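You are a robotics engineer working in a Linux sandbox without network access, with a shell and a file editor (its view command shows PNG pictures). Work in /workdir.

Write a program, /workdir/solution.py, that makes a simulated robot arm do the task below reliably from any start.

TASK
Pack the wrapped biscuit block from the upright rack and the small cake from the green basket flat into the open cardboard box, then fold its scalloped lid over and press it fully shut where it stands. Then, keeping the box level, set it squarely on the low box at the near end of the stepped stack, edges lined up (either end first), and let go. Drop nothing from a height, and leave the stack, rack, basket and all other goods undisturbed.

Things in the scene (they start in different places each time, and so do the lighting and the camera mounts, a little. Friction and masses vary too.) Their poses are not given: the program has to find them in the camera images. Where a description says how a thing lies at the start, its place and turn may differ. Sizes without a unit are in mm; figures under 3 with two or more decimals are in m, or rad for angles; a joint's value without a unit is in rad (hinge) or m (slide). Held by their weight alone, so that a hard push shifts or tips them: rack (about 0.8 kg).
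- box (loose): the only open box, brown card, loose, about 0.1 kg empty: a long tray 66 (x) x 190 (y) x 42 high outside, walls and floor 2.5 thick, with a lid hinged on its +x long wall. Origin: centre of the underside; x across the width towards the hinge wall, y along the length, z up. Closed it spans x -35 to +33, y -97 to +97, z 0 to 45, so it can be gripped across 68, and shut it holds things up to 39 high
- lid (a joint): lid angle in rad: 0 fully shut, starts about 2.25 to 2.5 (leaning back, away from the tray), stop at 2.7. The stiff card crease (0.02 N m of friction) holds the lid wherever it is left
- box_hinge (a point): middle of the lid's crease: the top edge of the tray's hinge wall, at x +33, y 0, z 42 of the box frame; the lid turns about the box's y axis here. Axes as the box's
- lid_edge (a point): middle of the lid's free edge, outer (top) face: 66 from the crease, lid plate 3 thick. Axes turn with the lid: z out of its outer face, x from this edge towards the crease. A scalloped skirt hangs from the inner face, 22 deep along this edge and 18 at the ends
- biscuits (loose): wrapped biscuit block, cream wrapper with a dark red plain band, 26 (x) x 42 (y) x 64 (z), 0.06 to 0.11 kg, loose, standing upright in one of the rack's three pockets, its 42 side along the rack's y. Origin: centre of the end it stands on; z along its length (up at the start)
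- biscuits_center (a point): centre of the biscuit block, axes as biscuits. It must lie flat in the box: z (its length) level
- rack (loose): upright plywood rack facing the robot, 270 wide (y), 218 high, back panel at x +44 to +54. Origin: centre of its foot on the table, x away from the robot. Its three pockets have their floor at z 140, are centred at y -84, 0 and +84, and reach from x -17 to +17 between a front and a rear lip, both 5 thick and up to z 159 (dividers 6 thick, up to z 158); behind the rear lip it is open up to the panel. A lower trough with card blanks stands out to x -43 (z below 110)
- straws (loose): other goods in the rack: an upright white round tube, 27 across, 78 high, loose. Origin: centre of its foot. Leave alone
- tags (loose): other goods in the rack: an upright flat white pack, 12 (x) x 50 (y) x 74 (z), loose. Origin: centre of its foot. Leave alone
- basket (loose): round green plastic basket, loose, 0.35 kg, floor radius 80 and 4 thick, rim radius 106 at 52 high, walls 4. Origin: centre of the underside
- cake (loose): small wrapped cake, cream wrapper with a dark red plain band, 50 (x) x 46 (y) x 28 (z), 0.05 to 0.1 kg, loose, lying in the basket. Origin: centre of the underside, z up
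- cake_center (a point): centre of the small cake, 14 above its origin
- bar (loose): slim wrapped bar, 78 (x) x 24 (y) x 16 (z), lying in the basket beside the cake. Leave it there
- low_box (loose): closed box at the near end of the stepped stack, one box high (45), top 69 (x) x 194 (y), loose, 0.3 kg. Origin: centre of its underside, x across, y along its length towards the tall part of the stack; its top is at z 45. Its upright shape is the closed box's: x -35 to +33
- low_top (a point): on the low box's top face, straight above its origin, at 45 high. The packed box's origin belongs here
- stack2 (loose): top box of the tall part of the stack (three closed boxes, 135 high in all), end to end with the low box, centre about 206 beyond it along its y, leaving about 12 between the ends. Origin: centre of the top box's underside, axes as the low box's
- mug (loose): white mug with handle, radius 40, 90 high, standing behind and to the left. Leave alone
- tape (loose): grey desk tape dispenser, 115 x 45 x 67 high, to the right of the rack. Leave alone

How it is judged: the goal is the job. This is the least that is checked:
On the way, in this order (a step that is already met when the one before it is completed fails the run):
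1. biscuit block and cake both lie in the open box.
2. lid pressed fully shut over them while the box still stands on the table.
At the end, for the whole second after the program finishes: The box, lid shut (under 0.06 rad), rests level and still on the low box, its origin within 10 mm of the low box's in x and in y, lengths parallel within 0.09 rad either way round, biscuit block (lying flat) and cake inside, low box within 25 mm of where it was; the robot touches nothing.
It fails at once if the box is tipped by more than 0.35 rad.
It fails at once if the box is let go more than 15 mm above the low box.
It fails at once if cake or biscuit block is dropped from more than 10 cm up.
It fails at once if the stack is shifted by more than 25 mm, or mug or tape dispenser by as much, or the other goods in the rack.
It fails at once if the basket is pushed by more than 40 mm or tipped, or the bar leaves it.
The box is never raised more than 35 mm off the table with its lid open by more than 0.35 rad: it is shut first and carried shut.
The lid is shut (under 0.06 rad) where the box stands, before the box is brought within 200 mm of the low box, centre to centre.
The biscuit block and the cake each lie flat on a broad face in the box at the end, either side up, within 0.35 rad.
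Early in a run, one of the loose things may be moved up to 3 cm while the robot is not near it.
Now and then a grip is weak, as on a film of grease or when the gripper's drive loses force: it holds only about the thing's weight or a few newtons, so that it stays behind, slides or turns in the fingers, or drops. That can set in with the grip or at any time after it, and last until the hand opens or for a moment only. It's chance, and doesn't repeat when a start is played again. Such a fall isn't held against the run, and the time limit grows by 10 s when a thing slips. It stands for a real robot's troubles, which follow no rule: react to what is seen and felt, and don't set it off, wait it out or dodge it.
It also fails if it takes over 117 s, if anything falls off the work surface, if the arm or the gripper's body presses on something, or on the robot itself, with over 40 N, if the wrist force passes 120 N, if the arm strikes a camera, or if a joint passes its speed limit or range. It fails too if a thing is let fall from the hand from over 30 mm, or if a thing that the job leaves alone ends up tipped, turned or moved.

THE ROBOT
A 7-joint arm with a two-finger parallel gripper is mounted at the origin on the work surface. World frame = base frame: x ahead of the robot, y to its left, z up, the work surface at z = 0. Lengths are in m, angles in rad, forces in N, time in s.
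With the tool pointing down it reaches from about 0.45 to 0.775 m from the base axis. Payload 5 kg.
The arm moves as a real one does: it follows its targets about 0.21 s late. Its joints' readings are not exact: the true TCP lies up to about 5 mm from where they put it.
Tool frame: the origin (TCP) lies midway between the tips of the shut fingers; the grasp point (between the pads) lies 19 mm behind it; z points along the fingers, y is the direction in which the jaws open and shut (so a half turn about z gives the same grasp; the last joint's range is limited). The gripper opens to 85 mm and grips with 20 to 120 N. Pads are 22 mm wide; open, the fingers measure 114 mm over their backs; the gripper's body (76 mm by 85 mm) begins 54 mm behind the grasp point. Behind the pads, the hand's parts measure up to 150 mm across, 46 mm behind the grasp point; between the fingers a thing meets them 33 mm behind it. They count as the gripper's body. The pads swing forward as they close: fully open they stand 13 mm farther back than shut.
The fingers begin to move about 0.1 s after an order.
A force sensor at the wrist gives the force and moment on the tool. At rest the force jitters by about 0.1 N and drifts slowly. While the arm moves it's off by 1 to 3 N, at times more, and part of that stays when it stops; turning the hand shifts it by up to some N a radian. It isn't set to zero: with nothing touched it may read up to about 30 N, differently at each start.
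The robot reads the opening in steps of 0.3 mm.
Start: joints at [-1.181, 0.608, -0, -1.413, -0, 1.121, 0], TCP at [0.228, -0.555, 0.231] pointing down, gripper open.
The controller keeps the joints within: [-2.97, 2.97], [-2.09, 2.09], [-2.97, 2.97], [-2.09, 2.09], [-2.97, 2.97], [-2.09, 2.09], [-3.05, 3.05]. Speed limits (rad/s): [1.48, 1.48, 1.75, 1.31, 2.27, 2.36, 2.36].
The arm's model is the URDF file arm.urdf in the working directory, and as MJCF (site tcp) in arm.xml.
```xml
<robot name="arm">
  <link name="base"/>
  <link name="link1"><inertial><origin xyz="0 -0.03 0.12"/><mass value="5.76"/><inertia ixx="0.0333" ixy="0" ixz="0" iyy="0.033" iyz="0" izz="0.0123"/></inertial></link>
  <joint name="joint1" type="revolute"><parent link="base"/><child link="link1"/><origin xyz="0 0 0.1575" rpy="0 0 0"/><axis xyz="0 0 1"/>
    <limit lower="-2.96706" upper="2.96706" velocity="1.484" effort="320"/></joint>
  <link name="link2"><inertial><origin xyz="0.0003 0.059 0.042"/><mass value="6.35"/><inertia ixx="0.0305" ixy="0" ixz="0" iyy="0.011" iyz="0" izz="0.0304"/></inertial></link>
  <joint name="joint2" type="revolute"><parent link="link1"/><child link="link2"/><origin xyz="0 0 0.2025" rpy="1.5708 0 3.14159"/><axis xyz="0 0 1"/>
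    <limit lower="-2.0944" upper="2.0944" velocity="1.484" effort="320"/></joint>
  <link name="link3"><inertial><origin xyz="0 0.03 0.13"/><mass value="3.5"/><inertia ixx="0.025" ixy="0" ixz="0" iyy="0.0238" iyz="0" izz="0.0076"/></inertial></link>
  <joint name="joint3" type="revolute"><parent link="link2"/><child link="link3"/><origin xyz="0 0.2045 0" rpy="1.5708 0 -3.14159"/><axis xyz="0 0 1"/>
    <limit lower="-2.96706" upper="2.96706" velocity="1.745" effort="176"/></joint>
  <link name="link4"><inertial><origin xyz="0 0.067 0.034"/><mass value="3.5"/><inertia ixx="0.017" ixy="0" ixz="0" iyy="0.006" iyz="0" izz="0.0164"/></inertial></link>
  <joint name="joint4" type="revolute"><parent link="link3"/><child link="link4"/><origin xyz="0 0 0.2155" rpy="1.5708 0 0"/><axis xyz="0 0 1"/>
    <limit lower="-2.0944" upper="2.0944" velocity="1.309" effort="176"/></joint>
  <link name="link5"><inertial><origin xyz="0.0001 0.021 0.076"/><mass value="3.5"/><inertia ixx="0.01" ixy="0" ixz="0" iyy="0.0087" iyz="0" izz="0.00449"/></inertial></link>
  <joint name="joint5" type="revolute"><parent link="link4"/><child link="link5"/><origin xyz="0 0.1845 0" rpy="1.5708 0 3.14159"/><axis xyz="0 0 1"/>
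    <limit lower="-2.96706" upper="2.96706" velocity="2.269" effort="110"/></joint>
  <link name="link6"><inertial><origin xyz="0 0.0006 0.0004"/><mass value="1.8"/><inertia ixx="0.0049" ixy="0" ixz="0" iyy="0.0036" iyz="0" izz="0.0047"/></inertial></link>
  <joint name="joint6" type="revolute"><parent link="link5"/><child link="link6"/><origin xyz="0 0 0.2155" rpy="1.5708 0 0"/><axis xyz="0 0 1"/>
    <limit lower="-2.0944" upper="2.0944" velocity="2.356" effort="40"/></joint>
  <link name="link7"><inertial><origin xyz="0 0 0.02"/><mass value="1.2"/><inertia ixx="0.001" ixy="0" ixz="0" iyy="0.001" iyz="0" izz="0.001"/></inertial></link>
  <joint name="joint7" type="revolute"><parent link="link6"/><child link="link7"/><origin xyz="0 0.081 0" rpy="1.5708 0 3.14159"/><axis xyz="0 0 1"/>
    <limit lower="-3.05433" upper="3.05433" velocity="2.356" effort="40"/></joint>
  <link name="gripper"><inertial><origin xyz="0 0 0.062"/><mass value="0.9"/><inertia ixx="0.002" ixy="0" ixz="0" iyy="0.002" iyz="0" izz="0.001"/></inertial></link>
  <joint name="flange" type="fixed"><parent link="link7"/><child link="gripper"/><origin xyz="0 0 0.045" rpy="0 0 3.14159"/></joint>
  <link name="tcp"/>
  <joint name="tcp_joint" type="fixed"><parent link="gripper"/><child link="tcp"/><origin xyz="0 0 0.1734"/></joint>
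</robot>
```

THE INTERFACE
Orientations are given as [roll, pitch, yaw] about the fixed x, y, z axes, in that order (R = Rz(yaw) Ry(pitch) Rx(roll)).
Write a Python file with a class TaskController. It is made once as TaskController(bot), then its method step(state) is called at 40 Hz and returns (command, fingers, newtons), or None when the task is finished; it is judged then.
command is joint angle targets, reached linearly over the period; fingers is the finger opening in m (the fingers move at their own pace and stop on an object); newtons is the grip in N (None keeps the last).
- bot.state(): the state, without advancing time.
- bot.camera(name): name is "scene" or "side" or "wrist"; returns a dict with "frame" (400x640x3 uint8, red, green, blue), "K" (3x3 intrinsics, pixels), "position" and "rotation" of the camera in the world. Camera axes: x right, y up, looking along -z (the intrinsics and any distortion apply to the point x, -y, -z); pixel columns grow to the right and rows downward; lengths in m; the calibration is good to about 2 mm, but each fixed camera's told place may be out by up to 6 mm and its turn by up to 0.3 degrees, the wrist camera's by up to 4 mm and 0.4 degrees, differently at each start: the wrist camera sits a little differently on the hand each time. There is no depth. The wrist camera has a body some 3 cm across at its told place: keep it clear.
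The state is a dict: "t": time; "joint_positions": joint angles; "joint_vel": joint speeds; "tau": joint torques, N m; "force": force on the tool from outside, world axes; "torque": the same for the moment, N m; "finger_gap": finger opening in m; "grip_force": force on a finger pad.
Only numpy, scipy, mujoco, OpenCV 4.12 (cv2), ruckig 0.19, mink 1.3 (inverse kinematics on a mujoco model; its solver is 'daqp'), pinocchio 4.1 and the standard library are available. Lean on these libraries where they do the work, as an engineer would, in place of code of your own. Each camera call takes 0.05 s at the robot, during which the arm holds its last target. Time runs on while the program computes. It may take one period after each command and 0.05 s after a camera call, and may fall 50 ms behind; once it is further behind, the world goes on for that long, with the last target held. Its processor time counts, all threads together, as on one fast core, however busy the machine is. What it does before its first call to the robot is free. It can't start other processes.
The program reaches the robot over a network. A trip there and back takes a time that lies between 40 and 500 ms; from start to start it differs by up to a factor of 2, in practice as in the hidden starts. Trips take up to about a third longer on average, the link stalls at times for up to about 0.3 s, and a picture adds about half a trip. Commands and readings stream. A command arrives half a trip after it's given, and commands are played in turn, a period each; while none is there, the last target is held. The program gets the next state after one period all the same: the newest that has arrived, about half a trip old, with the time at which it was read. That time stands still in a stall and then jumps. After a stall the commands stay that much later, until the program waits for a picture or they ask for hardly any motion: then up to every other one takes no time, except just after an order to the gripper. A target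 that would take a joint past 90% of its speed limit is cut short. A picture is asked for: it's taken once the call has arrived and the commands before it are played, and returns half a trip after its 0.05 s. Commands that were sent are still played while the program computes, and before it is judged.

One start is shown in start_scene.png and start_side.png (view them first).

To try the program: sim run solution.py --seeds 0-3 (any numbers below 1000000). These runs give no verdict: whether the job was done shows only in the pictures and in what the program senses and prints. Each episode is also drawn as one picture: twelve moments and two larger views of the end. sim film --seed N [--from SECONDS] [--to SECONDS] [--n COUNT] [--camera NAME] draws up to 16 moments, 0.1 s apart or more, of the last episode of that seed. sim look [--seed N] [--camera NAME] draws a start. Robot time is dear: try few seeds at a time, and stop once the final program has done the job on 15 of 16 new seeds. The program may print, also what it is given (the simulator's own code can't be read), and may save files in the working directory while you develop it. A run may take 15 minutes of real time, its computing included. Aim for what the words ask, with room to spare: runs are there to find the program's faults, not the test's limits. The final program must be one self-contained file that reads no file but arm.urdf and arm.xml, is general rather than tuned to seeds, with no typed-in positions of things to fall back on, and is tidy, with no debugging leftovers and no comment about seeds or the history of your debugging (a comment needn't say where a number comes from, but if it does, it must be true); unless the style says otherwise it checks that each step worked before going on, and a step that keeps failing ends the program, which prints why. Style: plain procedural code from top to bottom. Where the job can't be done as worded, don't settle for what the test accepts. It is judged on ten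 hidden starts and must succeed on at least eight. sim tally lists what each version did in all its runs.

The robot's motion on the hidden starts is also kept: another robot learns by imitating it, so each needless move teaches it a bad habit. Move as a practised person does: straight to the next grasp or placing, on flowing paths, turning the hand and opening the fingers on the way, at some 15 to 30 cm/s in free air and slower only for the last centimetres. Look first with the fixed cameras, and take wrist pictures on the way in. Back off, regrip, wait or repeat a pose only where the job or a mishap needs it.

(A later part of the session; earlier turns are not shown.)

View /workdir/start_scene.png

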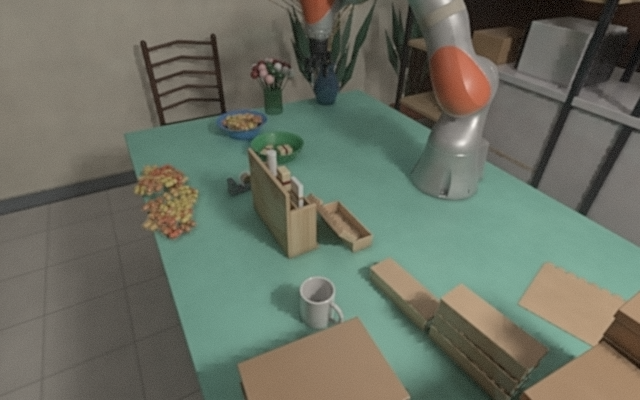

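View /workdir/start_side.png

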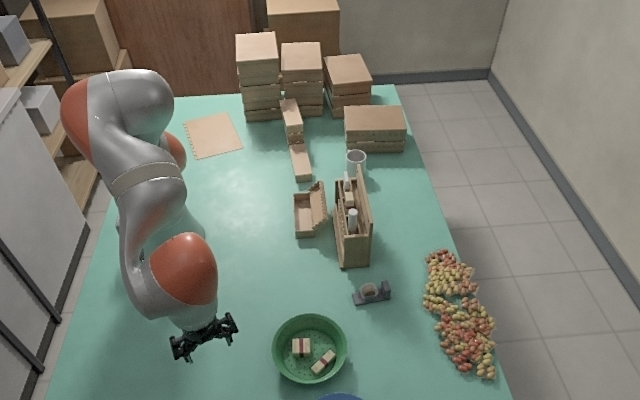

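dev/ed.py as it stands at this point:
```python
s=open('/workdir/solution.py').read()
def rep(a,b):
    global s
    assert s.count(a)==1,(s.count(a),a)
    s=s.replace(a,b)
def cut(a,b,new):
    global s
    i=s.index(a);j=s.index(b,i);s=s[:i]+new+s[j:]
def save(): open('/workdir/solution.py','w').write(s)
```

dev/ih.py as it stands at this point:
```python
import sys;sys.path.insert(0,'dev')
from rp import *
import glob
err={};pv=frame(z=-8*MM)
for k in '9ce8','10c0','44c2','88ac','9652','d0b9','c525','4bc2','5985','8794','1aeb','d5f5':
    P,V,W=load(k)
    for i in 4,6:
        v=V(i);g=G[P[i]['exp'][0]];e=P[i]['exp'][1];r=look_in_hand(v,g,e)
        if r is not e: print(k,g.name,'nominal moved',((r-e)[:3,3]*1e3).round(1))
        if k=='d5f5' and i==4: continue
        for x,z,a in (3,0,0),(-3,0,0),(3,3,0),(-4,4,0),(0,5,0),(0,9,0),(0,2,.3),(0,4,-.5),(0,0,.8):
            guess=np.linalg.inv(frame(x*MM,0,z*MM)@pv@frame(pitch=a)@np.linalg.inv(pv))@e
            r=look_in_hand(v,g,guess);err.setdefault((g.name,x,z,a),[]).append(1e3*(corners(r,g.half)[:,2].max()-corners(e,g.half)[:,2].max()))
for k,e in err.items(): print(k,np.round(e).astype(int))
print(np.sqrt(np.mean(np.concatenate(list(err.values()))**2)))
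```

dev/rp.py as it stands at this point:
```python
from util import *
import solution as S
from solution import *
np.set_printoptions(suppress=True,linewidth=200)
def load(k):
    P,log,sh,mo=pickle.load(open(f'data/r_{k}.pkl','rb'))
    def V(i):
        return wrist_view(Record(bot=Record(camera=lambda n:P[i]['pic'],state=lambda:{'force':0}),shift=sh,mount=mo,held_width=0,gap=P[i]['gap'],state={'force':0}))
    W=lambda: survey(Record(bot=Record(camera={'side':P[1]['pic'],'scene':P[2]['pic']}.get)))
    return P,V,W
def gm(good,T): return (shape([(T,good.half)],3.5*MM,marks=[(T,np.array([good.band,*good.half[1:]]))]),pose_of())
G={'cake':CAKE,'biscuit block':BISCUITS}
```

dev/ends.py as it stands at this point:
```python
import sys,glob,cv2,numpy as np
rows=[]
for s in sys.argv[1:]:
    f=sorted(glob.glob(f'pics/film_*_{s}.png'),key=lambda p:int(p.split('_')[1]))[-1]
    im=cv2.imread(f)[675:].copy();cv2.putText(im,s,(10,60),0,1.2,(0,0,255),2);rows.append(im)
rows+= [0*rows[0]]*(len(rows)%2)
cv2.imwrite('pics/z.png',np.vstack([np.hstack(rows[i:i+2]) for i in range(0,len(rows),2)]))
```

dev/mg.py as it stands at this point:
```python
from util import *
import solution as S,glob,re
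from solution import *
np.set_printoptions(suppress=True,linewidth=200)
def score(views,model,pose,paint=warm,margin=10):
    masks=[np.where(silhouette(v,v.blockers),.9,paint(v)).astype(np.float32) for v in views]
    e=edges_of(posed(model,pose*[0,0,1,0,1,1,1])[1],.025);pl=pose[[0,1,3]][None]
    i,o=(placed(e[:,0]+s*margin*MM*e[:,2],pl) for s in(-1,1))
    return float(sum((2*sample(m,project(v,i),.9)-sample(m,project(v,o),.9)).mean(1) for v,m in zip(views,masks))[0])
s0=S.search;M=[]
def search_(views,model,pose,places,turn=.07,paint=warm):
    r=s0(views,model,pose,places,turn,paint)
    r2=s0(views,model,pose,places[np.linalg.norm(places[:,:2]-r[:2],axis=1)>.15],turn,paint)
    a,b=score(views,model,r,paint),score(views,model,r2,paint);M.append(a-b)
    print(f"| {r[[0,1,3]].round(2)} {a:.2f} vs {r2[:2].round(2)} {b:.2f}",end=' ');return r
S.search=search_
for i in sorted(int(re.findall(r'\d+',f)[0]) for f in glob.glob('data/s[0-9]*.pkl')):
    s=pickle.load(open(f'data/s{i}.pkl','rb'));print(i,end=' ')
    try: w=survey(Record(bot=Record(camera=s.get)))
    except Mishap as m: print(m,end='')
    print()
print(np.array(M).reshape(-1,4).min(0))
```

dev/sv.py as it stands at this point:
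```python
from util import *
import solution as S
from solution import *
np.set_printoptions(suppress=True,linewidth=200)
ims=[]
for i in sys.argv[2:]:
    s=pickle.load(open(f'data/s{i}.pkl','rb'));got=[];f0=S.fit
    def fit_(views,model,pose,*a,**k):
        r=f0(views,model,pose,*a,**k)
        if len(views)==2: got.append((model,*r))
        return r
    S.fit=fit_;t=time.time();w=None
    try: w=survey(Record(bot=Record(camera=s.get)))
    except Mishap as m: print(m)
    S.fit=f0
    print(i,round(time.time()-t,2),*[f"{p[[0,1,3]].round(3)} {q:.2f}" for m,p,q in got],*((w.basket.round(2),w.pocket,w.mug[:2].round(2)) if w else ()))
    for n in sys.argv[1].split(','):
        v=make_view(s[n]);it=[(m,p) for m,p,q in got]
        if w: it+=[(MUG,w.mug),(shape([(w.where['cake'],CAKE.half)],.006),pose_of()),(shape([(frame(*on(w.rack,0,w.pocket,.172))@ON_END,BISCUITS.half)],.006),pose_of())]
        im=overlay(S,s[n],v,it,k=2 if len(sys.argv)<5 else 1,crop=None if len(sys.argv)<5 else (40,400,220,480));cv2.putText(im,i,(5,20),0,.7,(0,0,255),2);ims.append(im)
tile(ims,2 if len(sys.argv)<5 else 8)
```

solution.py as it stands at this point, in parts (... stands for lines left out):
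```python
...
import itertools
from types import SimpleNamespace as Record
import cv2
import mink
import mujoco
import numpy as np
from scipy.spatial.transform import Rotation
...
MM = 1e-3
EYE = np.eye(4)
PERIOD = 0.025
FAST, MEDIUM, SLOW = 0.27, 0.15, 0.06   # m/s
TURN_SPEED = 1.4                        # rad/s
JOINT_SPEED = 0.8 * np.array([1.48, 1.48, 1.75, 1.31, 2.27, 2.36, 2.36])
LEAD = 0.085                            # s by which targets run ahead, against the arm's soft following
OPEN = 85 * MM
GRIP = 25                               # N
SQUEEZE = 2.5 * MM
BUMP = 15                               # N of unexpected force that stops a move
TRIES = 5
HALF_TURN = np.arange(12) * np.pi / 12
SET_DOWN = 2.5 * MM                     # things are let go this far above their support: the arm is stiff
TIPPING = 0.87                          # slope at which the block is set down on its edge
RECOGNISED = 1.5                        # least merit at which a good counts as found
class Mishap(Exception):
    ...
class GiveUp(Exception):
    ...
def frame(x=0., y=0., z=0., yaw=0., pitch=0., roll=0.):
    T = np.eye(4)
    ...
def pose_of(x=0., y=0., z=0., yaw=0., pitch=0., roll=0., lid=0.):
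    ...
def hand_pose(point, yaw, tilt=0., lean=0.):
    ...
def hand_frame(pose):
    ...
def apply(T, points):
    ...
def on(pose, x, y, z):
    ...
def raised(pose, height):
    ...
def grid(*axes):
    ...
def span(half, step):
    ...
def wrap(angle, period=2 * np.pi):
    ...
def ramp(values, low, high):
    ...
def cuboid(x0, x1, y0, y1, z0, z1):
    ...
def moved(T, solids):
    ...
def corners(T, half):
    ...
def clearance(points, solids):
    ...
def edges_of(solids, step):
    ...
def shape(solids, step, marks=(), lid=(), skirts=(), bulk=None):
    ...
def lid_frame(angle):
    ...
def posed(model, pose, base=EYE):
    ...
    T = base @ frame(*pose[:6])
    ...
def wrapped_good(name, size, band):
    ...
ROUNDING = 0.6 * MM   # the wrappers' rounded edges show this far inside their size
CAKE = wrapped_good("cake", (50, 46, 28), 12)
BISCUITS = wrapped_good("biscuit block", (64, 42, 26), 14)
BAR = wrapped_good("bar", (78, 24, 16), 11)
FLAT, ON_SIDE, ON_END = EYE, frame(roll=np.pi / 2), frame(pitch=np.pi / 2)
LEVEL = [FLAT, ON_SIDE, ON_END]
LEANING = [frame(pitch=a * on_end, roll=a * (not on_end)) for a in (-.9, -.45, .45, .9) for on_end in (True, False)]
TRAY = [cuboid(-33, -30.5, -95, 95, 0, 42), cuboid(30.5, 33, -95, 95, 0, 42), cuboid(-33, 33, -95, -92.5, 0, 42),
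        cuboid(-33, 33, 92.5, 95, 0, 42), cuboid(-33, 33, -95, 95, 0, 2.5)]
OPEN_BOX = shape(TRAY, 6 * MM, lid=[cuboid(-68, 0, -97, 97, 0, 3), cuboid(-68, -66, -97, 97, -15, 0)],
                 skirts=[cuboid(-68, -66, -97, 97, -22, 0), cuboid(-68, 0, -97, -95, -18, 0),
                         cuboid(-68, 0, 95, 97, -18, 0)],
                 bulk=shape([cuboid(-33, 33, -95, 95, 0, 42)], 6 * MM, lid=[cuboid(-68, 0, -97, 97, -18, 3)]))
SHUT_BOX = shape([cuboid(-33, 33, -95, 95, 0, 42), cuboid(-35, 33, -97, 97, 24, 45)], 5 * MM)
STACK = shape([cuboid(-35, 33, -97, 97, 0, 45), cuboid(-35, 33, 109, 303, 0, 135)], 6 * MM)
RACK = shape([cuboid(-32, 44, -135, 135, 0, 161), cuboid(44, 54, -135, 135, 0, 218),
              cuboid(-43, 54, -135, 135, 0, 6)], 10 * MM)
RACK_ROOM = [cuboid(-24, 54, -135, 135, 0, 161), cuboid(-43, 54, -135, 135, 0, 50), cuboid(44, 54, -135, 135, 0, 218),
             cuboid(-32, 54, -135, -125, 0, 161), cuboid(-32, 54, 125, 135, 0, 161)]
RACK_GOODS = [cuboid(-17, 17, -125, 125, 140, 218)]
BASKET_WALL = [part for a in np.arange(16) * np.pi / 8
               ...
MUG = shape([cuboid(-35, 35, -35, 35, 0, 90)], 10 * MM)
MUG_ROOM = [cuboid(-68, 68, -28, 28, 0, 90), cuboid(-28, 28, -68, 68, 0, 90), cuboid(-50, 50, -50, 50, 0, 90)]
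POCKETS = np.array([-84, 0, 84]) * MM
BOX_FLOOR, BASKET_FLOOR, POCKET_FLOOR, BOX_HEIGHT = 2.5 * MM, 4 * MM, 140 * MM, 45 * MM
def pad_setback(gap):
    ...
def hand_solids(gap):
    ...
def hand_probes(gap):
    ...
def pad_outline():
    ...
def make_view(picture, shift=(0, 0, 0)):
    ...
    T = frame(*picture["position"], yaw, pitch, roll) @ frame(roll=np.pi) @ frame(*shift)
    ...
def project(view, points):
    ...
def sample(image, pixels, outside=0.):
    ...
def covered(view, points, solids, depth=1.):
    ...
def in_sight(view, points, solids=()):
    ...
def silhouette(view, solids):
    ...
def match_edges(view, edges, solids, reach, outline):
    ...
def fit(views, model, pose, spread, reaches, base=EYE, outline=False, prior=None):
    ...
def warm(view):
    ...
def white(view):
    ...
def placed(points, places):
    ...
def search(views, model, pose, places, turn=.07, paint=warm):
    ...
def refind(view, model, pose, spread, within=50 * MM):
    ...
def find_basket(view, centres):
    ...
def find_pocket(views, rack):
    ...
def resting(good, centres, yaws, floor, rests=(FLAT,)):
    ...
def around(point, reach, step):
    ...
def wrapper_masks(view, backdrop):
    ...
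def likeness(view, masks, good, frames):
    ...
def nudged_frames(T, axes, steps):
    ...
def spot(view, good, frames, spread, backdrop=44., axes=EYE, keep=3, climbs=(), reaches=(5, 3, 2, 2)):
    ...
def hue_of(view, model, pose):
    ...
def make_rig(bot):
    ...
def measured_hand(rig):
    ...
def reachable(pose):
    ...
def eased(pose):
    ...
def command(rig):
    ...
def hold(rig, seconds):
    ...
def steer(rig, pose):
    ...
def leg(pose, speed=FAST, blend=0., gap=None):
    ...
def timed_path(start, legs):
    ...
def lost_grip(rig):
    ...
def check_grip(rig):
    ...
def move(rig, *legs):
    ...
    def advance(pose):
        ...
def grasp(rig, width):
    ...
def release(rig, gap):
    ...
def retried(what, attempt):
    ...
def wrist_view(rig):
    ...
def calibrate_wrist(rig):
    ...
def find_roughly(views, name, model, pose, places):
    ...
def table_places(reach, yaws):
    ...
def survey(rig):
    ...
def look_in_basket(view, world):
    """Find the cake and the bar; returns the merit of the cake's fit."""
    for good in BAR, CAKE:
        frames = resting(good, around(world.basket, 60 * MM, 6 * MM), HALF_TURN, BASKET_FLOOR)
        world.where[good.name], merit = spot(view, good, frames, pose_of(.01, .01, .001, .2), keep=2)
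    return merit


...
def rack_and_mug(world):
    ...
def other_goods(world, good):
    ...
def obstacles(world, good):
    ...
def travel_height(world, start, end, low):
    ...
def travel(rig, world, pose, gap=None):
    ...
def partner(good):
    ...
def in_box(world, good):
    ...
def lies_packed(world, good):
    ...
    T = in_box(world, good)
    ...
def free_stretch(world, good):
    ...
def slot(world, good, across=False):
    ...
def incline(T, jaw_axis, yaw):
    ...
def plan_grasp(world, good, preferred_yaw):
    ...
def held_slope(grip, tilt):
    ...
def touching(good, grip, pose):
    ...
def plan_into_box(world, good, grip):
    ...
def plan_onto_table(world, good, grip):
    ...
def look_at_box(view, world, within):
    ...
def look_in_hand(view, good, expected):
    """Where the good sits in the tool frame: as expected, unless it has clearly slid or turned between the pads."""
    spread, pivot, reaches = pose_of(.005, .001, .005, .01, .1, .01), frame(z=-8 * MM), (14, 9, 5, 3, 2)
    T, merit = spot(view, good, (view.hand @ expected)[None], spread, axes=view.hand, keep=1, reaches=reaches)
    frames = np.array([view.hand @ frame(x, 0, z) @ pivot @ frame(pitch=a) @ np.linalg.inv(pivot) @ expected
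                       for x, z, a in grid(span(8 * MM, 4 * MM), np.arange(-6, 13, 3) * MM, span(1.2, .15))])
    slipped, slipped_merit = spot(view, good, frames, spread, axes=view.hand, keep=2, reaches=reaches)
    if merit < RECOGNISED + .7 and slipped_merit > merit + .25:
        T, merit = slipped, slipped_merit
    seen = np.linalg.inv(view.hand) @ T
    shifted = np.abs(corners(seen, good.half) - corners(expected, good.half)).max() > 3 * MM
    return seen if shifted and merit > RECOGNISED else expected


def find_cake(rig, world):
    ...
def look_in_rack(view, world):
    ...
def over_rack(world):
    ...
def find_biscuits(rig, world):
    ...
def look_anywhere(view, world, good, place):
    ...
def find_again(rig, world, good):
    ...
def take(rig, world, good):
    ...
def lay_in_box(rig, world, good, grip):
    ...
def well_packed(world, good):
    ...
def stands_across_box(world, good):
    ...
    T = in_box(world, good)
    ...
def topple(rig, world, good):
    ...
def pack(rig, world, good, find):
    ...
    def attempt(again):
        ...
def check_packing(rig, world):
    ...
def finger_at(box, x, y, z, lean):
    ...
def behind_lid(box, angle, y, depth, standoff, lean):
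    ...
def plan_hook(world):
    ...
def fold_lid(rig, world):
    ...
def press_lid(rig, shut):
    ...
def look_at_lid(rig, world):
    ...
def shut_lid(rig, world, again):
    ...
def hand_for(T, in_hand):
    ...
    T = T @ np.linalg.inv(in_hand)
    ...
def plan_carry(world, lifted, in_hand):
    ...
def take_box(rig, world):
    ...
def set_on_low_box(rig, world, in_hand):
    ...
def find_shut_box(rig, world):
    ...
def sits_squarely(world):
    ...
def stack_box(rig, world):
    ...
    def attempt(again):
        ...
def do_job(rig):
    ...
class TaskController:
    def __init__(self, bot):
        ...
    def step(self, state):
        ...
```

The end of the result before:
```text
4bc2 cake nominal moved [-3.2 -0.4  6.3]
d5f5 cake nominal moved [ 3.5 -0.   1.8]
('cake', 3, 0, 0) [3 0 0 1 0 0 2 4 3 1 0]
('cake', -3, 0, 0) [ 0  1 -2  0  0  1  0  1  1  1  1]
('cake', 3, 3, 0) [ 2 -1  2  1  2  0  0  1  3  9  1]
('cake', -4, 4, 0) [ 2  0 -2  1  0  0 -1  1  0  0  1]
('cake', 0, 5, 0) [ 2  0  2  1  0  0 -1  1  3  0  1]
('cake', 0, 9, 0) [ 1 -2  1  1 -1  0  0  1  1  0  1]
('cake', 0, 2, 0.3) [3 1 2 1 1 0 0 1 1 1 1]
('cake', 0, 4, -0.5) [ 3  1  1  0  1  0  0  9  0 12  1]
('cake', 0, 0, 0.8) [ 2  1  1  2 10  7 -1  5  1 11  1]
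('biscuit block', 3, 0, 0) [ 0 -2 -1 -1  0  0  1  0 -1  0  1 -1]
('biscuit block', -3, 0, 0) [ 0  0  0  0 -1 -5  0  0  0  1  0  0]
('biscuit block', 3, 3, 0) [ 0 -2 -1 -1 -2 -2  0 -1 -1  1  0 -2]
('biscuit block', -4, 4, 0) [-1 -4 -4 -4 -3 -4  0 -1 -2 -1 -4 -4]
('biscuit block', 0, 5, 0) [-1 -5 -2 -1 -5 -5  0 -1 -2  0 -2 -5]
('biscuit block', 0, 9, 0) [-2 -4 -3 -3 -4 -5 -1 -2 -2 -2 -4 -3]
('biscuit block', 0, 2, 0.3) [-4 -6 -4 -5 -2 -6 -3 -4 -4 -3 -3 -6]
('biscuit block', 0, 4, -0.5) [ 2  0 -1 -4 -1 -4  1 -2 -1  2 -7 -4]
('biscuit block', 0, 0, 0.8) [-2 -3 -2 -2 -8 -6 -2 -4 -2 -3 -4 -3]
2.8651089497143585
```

```bash
cd /workdir; python - <<'EOF'
import sys;sys.path.insert(0,'dev');from ed import *
rep('''    spread, pivot, reaches = pose_of(.005, .001, .005, .01, .1, .01), frame(z=-8 * MM), (14, 9, 5, 3, 2)
    T, merit = spot(view, good, (view.hand @ expected)[None], spread, axes=view.hand, keep=1, reaches=reaches)
''','''    spread, pivot = pose_of(.005, .001, .005, .01, .1, .01), frame(z=-8 * MM)
    T, merit = spot(view, good, (view.hand @ expected)[None], spread, axes=view.hand, keep=1)
''')
rep("keep=2, reaches=reaches)","keep=2, reaches=(14, 9, 5, 3, 2))")
save()
EOF
python dev/ih.py
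```

```text
d0b9 biscuit block nominal moved [-3.7 -0.1 -4.2]
d5f5 cake nominal moved [3.2 0.1 2.4]
('cake', 3, 0, 0) [ 3 -1  0  1  0  0  0 -1  0  1 -1]
('cake', -3, 0, 0) [0 2 2 0 0 1 0 2 0 1 2]
('cake', 3, 3, 0) [ 2  2  2  0 -1  0  0  9  1 11  4]
('cake', -4, 4, 0) [ 1  0  2  1  0 -2 -2  1  0  0  1]
('cake', 0, 5, 0) [ 0  0 -1  0 -4  0 -4  2 -4  0  1]
('cake', 0, 9, 0) [ 1  1 -1  2 -1  0  0  1  1 10  1]
('cake', 0, 2, 0.3) [3 3 3 7 4 1 1 4 2 1 4]
('cake', 0, 4, -0.5) [ 3  1  1  1  1  0  0  9  0 12  1]
('cake', 0, 0, 0.8) [ 4  1 10  9  0 -1 -1  5  1  9  1]
('biscuit block', 3, 0, 0) [ 1 -2 -1  0  0 -6  0  0 -1  0  1 -1]
('biscuit block', -3, 0, 0) [ 0  0  0  0 -1 -5  0  0  0  3  0  0]
('biscuit block', 3, 3, 0) [-4 -1 -1 -1 -3 -6 -1 -3 -1  0 -3 -3]
('biscuit block', -4, 4, 0) [-1 -4 -4 -4 -4 -6  0 -1 -2 -4 -4 -4]
('biscuit block', 0, 5, 0) [-1 -5 -2 -2 -2 -5  0 -1 -2  0 -1 -5]
('biscuit block', 0, 9, 0) [-3 -2  0 -1 -4 -6  0 -3 -1 -7 -2 -4]
('biscuit block', 0, 2, 0.3) [-4 -6  2 -5 -2 -6  0 -3 -4 -5  1 -6]
('biscuit block', 0, 4, -0.5) [ 2  0 -1 -4 -1 -4  1 -2 -1  2 -7 -4]
('biscuit block', 0, 0, 0.8) [-2 -3 -2 -2 -8 -6 -2 -4 -2 -3 -4 -3]
3.2743909020005164
```

```bash
cd /workdir; python - <<'EOF'
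import sys;sys.path.insert(0,'dev');from ed import *
rep('''    spread, pivot = pose_of(.005, .001, .005, .01, .1, .01), frame(z=-8 * MM)
    T, merit = spot(view, good, (view.hand @ expected)[None], spread, axes=view.hand, keep=1)
''','''    spread, pivot, reaches = pose_of(.005, .001, .005, .01, .1, .01), frame(z=-8 * MM), (14, 9, 5, 3, 2)
    T, merit = spot(view, good, (view.hand @ expected)[None], spread, axes=view.hand, keep=1, reaches=reaches)
''')
rep("keep=2, reaches=(14, 9, 5, 3, 2))","keep=2, reaches=reaches)")
save()
EOF
python - <<'EOF'
import sys;sys.path.insert(0,'dev')
from rp import *
ims=[]
for k in 'd5f5','5985','88ac':
    P,V,W=load(k);v=V(3);w=W();w.basket=find_basket(v,around(w.basket,.05,.01));m=look_in_basket(v,w);T=w.where['cake'];u=project(v,T[:3,3]).astype(int);print(k,m,T[:3,3])
    ims.append(overlay(S,P[3]['pic'],v,[gm(CAKE,T)],k=4,crop=(max(u[1]-70,0),u[1]+70,u[0]-70,u[0]+70)))
tile(ims,3)
EOF
```

View /workdir/pics/z.png

```text
d5f5 2.471697968979291 [ 0.45799892 -0.27649715  0.01803233]
5985 2.7668782476311438 [ 0.40339766 -0.20426371  0.01793805]
88ac 2.7211181295193922 [ 0.33145947 -0.31221094  0.0178945 ]
```

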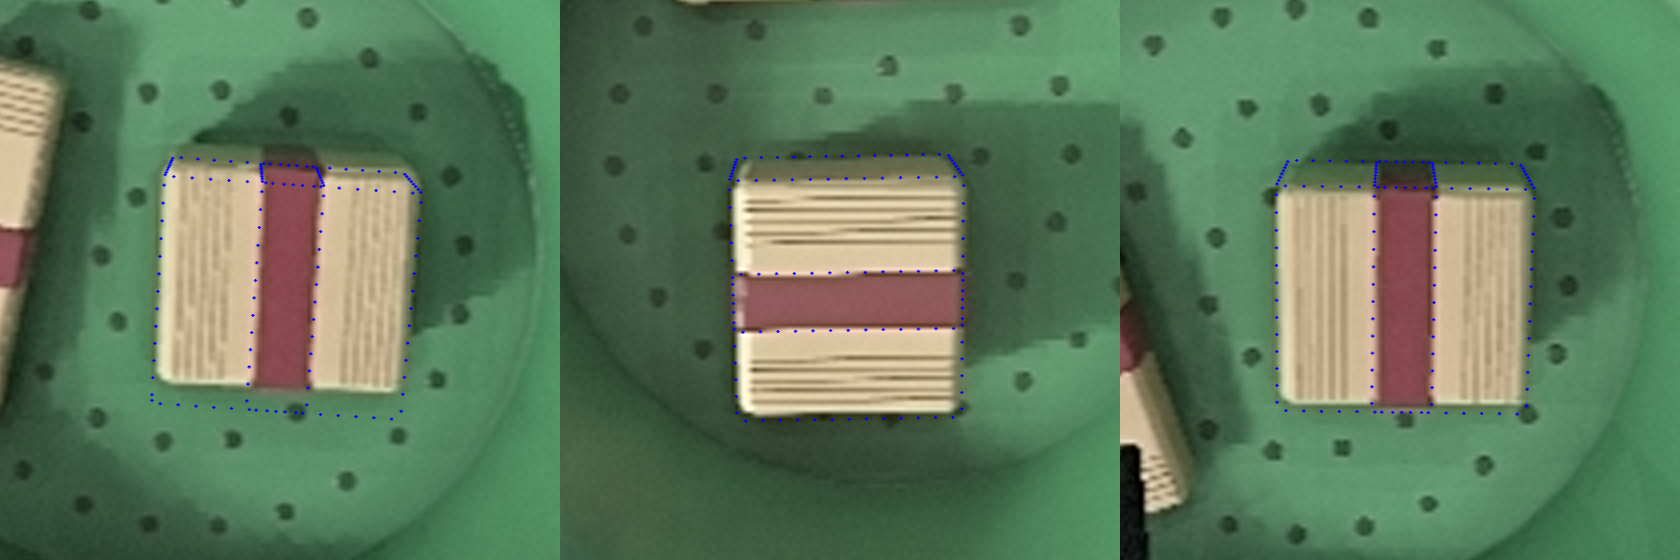

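```bash
cd /workdir; cat > dev/bk.py <<'EOF'
import sys;sys.path.insert(0,'dev')
from rp import *
rng=np.random.default_rng(1);D=[]
for k in '9ce8','10c0','44c2','88ac','9652','d0b9','c525','4bc2','5985','8794','1aeb','d5f5','1a63','00a8':
    P,V,W=load(k);v=V(3);w=W();D.append((v,find_basket(v,around(w.basket,.05,.01))))
out={}
for name,kw in dict(now={},wide=dict(reaches=(9,6,3,2,2)),climb=dict(climbs=(.6,)),both=dict(climbs=(.6,),reaches=(8,5,3,2))).items():
    out[name]=np.array([[np.r_[(r:=spot(v,CAKE,resting(CAKE,around(b+rng.uniform(-.003,.003,2),.06,.006),HALF_TURN+rng.uniform(0,.26),BASKET_FLOOR),pose_of(.01,.01,.001,.2),keep=2,**kw))[0][:2,3],r[1]] for _ in range(5)] for v,b in D])
A=np.concatenate(list(out.values()),1);ref=np.median(A[...,:2],1)[:,None]
for n,a in out.items():
    e=np.linalg.norm(a[...,:2]-ref,axis=2)*1e3;print(n,(e>1.5).sum(),e.max(1).round(1),a[...,2].min().round(2))
EOF
python dev/bk.py
```

```text
now 4 [0.  0.1 1.1 4.  1.  0.1 0.1 0.  1.5 0.1 0.1 2.  0.3 4.3] 2.28
wide 0 [0.  0.1 0.1 0.  0.  0.1 0.1 0.  0.1 0.1 0.1 0.1 0.1 0. ] 2.71
climb 0 [0.  0.1 0.1 0.2 0.1 0.1 0.1 0.2 0.1 0.1 0.2 0.  0.1 0.1] 2.68
both 0 [0.  0.1 0.1 0.2 0.1 0.1 0.1 0.2 0.1 0.  0.1 0.1 0.1 0.2] 2.7
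```

```bash
cd /workdir; python - <<'EOF'
import sys;sys.path.insert(0,'dev');from ed import *
rep("pose_of(.01, .01, .001, .2), keep=2)","pose_of(.01, .01, .001, .2), keep=2, climbs=(.6,))")
save()
EOF
awk 'length>120{print NR": "length": "$0}' solution.py; python dev/sv.py side $(seq 200 223) | grep -c "not to"; python - <<'EOF'
import sys;sys.path.insert(0,'dev')
from rp import *
import glob,re
for i in sorted(int(re.findall(r'\d+',f)[0]) for f in glob.glob('data/s[0-9]*.pkl')):
    s=pickle.load(open(f'data/s{i}.pkl','rb'));w=survey(Record(bot=Record(camera=s.get)))
    d=np.linalg.norm(w.where['cake'][:2,3]-w.where['bar'][:2,3])*1e3
    try: g=plan_grasp(w,CAKE,(-1.18+w.box[3])/2);r=(g.pose[3:5].round(2),round(g.cost,2))
    except Mishap as m: r=m
    print(i,round(d),r,np.round(plan_hook(w),2),round(1e3*np.linalg.norm(w.box[:2]-w.stack[:2])))
EOF
```

```text
0
0 68 (array([-0.27,  0.15]), np.float64(0.21)) [0. 0.] 173
1 66 (array([-0.1 ,  0.15]), np.float64(0.53)) [0. 0.] 354
2 74 (array([-0.06,  0.15]), np.float64(0.59)) [0. 0.] 229
3 70 (array([-0.33,  0.08]), np.float64(0.19)) [0.  0.2] 308
4 67 (array([-0.93,  0.15]), np.float64(0.17)) [0. 0.] 397
5 70 (array([-0.93,  0.15]), np.float64(0.45)) [0. 0.] 506
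6 74 (array([-1.42,  0.15]), np.float64(0.72)) [0. 0.] 452
7 70 (array([-0.02,  0.09]), np.float64(0.6)) [0. 0.] 462
8 69 (array([-0.92,  0.15]), np.float64(0.31)) [0.02 0.3 ] 353
9 66 (array([-1.01,  0.15]), np.float64(0.35)) [0. 0.] 540
10 68 (array([-0.97,  0.15]), np.float64(0.37)) [0. 0.] 420
11 71 (array([-0.43,  0.15]), np.float64(0.28)) [0. 0.] 414
107 65 (array([-0.13,  0.15]), np.float64(0.18)) [0. 0.] 321
200 74 (array([-1.2 ,  0.15]), np.float64(0.48)) [0. 0.] 399
201 66 (array([-0.95,  0.15]), np.float64(0.18)) [0. 0.] 357
202 70 (array([0.13, 0.15]), np.float64(0.72)) [0. 0.] 327
203 72 (array([-0.33,  0.11]), np.float64(0.28)) [0. 0.] 248
204 69 (array([-0.21,  0.15]), np.float64(0.56)) [0. 0.] 337
205 23 (array([-1.24,  0.08]), np.float64(4.1)) [0.  0.2] 458
206 67 (array([-0.7 ,  0.15]), np.float64(0.0)) [0. 0.] 239
207 66 (array([-0.66,  0.15]), np.float64(0.12)) [0.02 0.  ] 232
208 73 (array([-0.17,  0.08]), np.float64(0.35)) [0. 0.] 350
209 67 (array([-0.61,  0.15]), np.float64(0.04)) [0. 0.] 303
210 66 (array([-0.79,  0.04]), np.float64(0.37)) [0. 0.] 256
211 68 (array([-0.34,  0.15]), np.float64(0.22)) [-0.06  0.  ] 339
212 67 (array([-0.71,  0.15]), np.float64(0.28)) [0. 0.] 305
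213 69 (array([-1.33,  0.15]), np.float64(0.62)) [0. 0.] 249
214 73 (array([-0.52,  0.  ]), np.float64(0.15)) [0. 0.] 291
215 71 (array([0.24, 0.15]), np.float64(0.58)) [0. 0.] 412
216 72 (array([-0.74,  0.15]), np.float64(0.03)) [0. 0.] 439
217 70 (array([-0.93,  0.08]), np.float64(0.24)) [0. 0.] 279
218 70 (array([-0.17,  0.15]), np.float64(0.58)) [0. 0.] 410
219 66 (array([-1.18,  0.15]), np.float64(0.73)) [0. 0.] 385
220 69 (array([0.18, 0.15]), np.float64(0.7)) [-0.02  0.  ] 397
221 71 (array([-1.34,  0.15]), np.float64(0.74)) [0. 0.] 329
222 69 (array([-0.61,  0.13]), np.float64(0.22)) [0. 0.] 267
223 69 (array([-0.41,  0.15]), np.float64(0.38)) [0. 0.] 284
```

```bash
cd /workdir; sim run solution.py --seeds 300-303 | grep -v "printed\|drawn" | sed 's/(forces.*limit)//'; sim tally | tail -1; python dev/ends.py 300 301 302 303
```

View /workdir/pics/z.png

```text
seed 300: ran (32.74 s, 0.72 s of it while the program computed)
  peaks : {'wrist_N': 12.41, 'joint_speed': 0.68}
    The packed box stands on the low box.
seed 301: ran (32.03 s, 0.75 s of it while the program computed)
  peaks : {'wrist_N': 8.93, 'joint_speed': 0.51}
    The packed box stands on the low box.
seed 302: ran (32.06 s, 0.78 s of it while the program computed)
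  peaks : {'wrist_N': 10.62, 'joint_speed': 0.54}
    The packed box stands on the low box.
seed 303: ran (32.96 s, 0.8 s of it while the program computed)
  peaks : {'wrist_N': 12.73, 'joint_speed': 0.75}
    The packed box stands on the low box.
4 run
version 13, solution.py as it stands: 4 runs, on seeds 300-303; peak wrist force 13 N, highest fall 1 mm, largest shift of a thing to be left alone 0 mm
```

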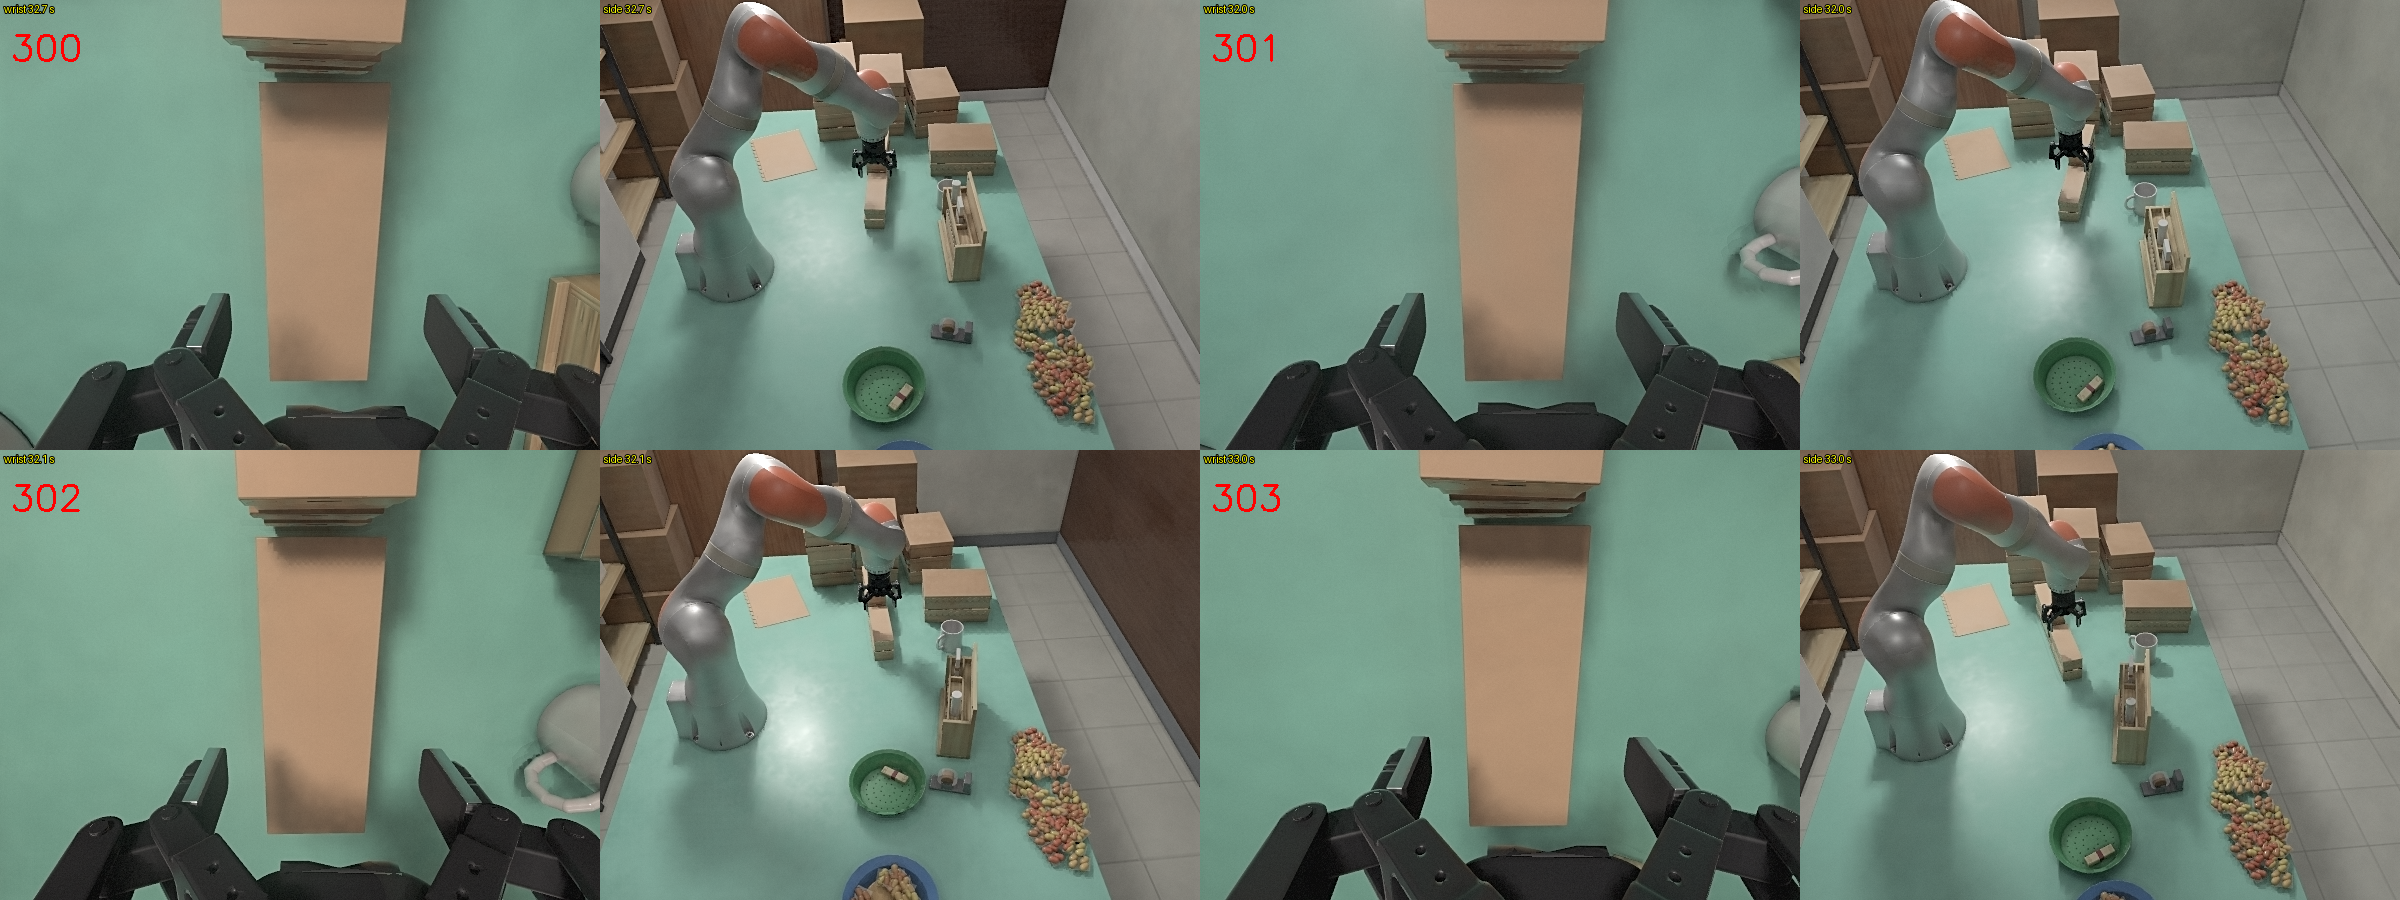

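```bash
cd /workdir; sim tally | tail -1; sim run solution.py --seeds 304-307 | grep -v "printed\|drawn" | sed 's/(forces.*limit)//'; sim tally | tail -1; python dev/ends.py 304 305 306 307
```

View /workdir/pics/z.png

```text
version 13, solution.py as it stands: 4 runs, on seeds 300-303; peak wrist force 13 N, highest fall 1 mm, largest shift of a thing to be left alone 0 mm
seed 304: ran (32.12 s, 0.75 s of it while the program computed)
  peaks : {'wrist_N': 7.68, 'joint_speed': 0.51}
    The packed box stands on the low box.
seed 305: ran (31.94 s, 0.68 s of it while the program computed)
  peaks : {'wrist_N': 8.03, 'joint_speed': 0.63}
    The packed box stands on the low box.
seed 306: ran (34.12 s, 0.69 s of it while the program computed)
  peaks : {'wrist_N': 12.01, 'joint_speed': 0.62}
    The packed box stands on the low box.
seed 307: ran (33.4 s, 0.74 s of it while the program computed)
  peaks : {'wrist_N': 11.1, 'joint_speed': 0.62}
    The packed box stands on the low box.
4 run
version 13, solution.py as it stands: 8 runs, on seeds 300-307; peak wrist force 13 N, highest fall 1 mm, largest shift of a thing to be left alone 0 mm
```

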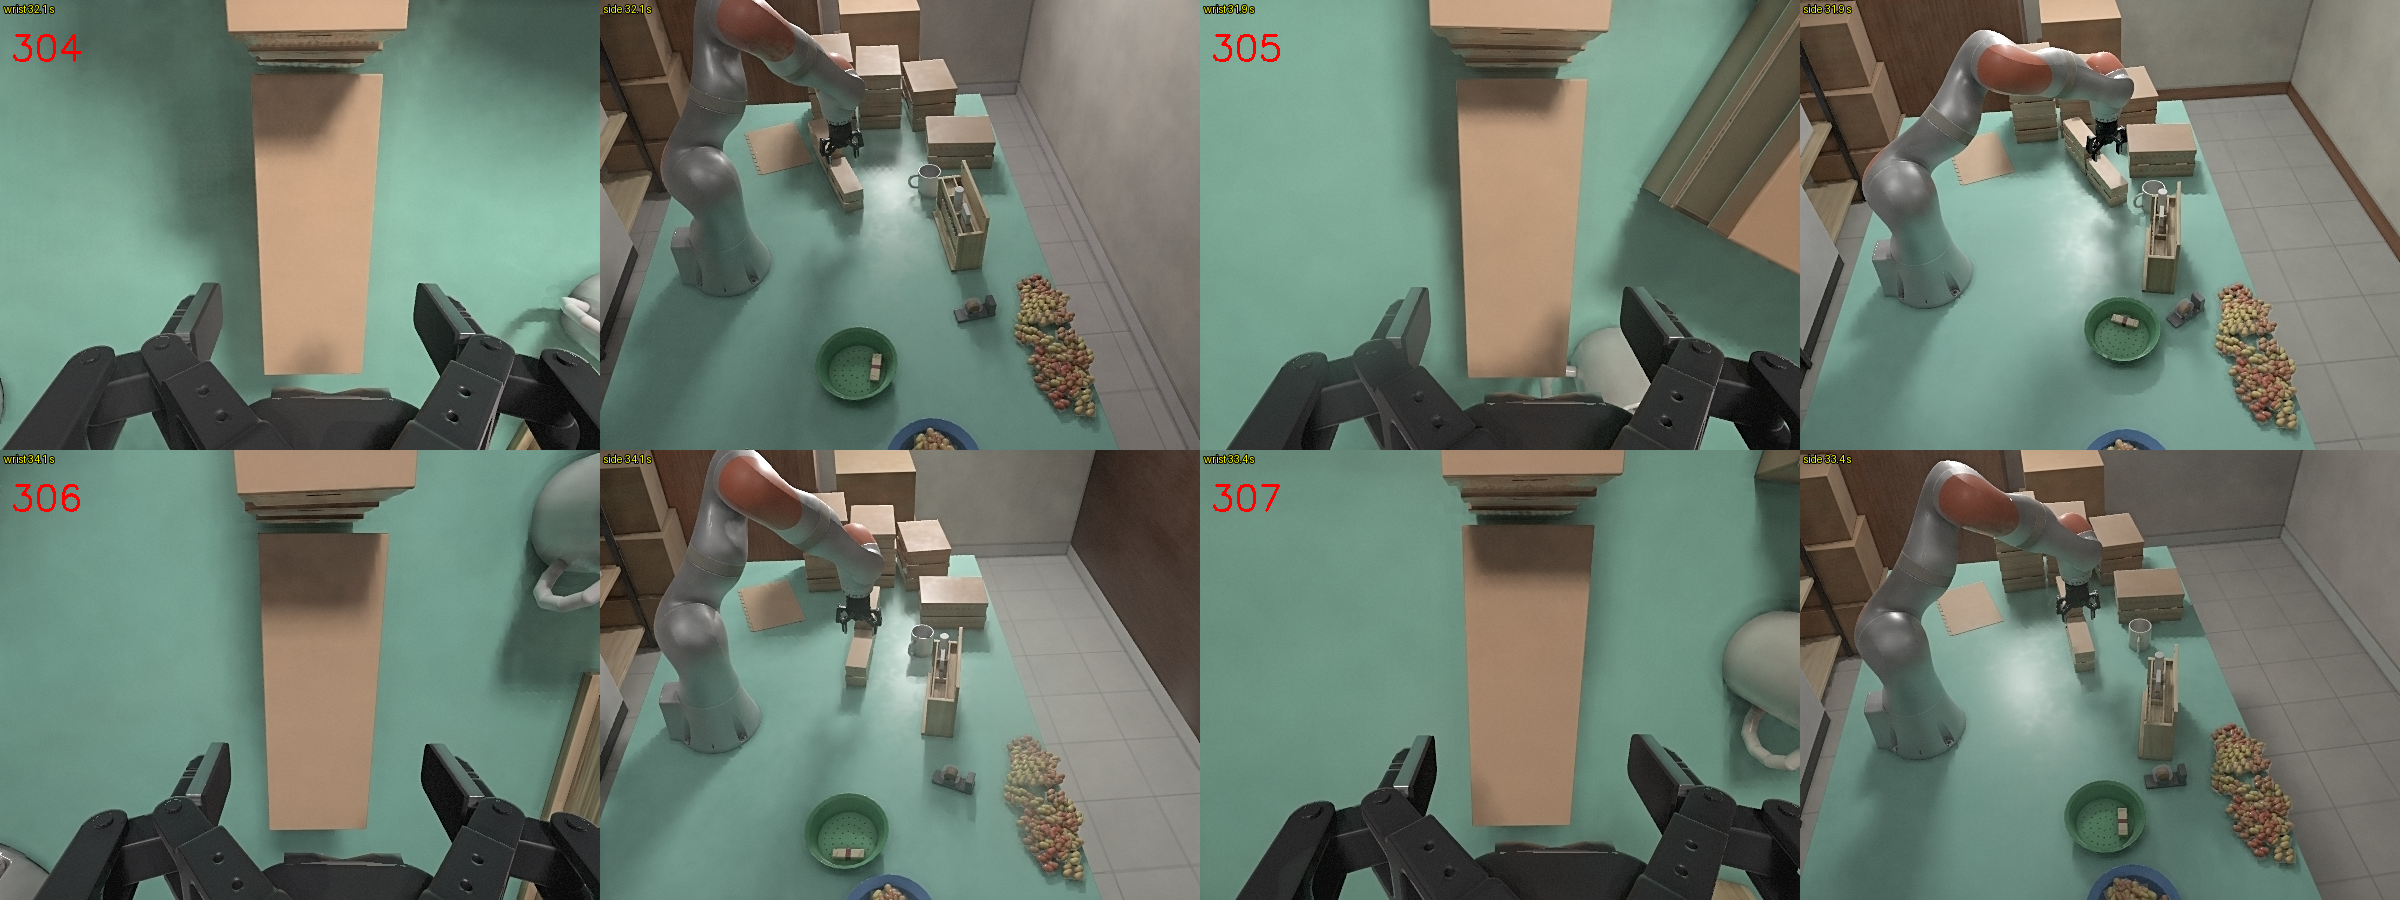

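```bash
cd /workdir; sim run solution.py --seeds 308-311 | grep -v "printed\|drawn" | sed 's/(forces.*limit)//'; sim tally | tail -1; python dev/ends.py 308 309 310 311
```

View /workdir/pics/z.png

```text
seed 308: ran (31.39 s, 0.72 s of it while the program computed)
  peaks : {'wrist_N': 8.85, 'joint_speed': 0.51}
    The packed box stands on the low box.
seed 309: ran (32.47 s, 0.85 s of it while the program computed)
  peaks : {'wrist_N': 10.15, 'joint_speed': 0.58}
    The packed box stands on the low box.
seed 310: ran (33.87 s, 0.87 s of it while the program computed)
  peaks : {'wrist_N': 12.25, 'joint_speed': 0.53}
    The packed box stands on the low box.
seed 311: ran (32.53 s, 0.91 s of it while the program computed)
  peaks : {'wrist_N': 10.83, 'joint_speed': 0.53}
    The packed box stands on the low box.
4 run
version 13, solution.py as it stands: 12 runs, on seeds 300-311; peak wrist force 13 N, highest fall 1 mm, largest shift of a thing to be left alone 0 mm
```

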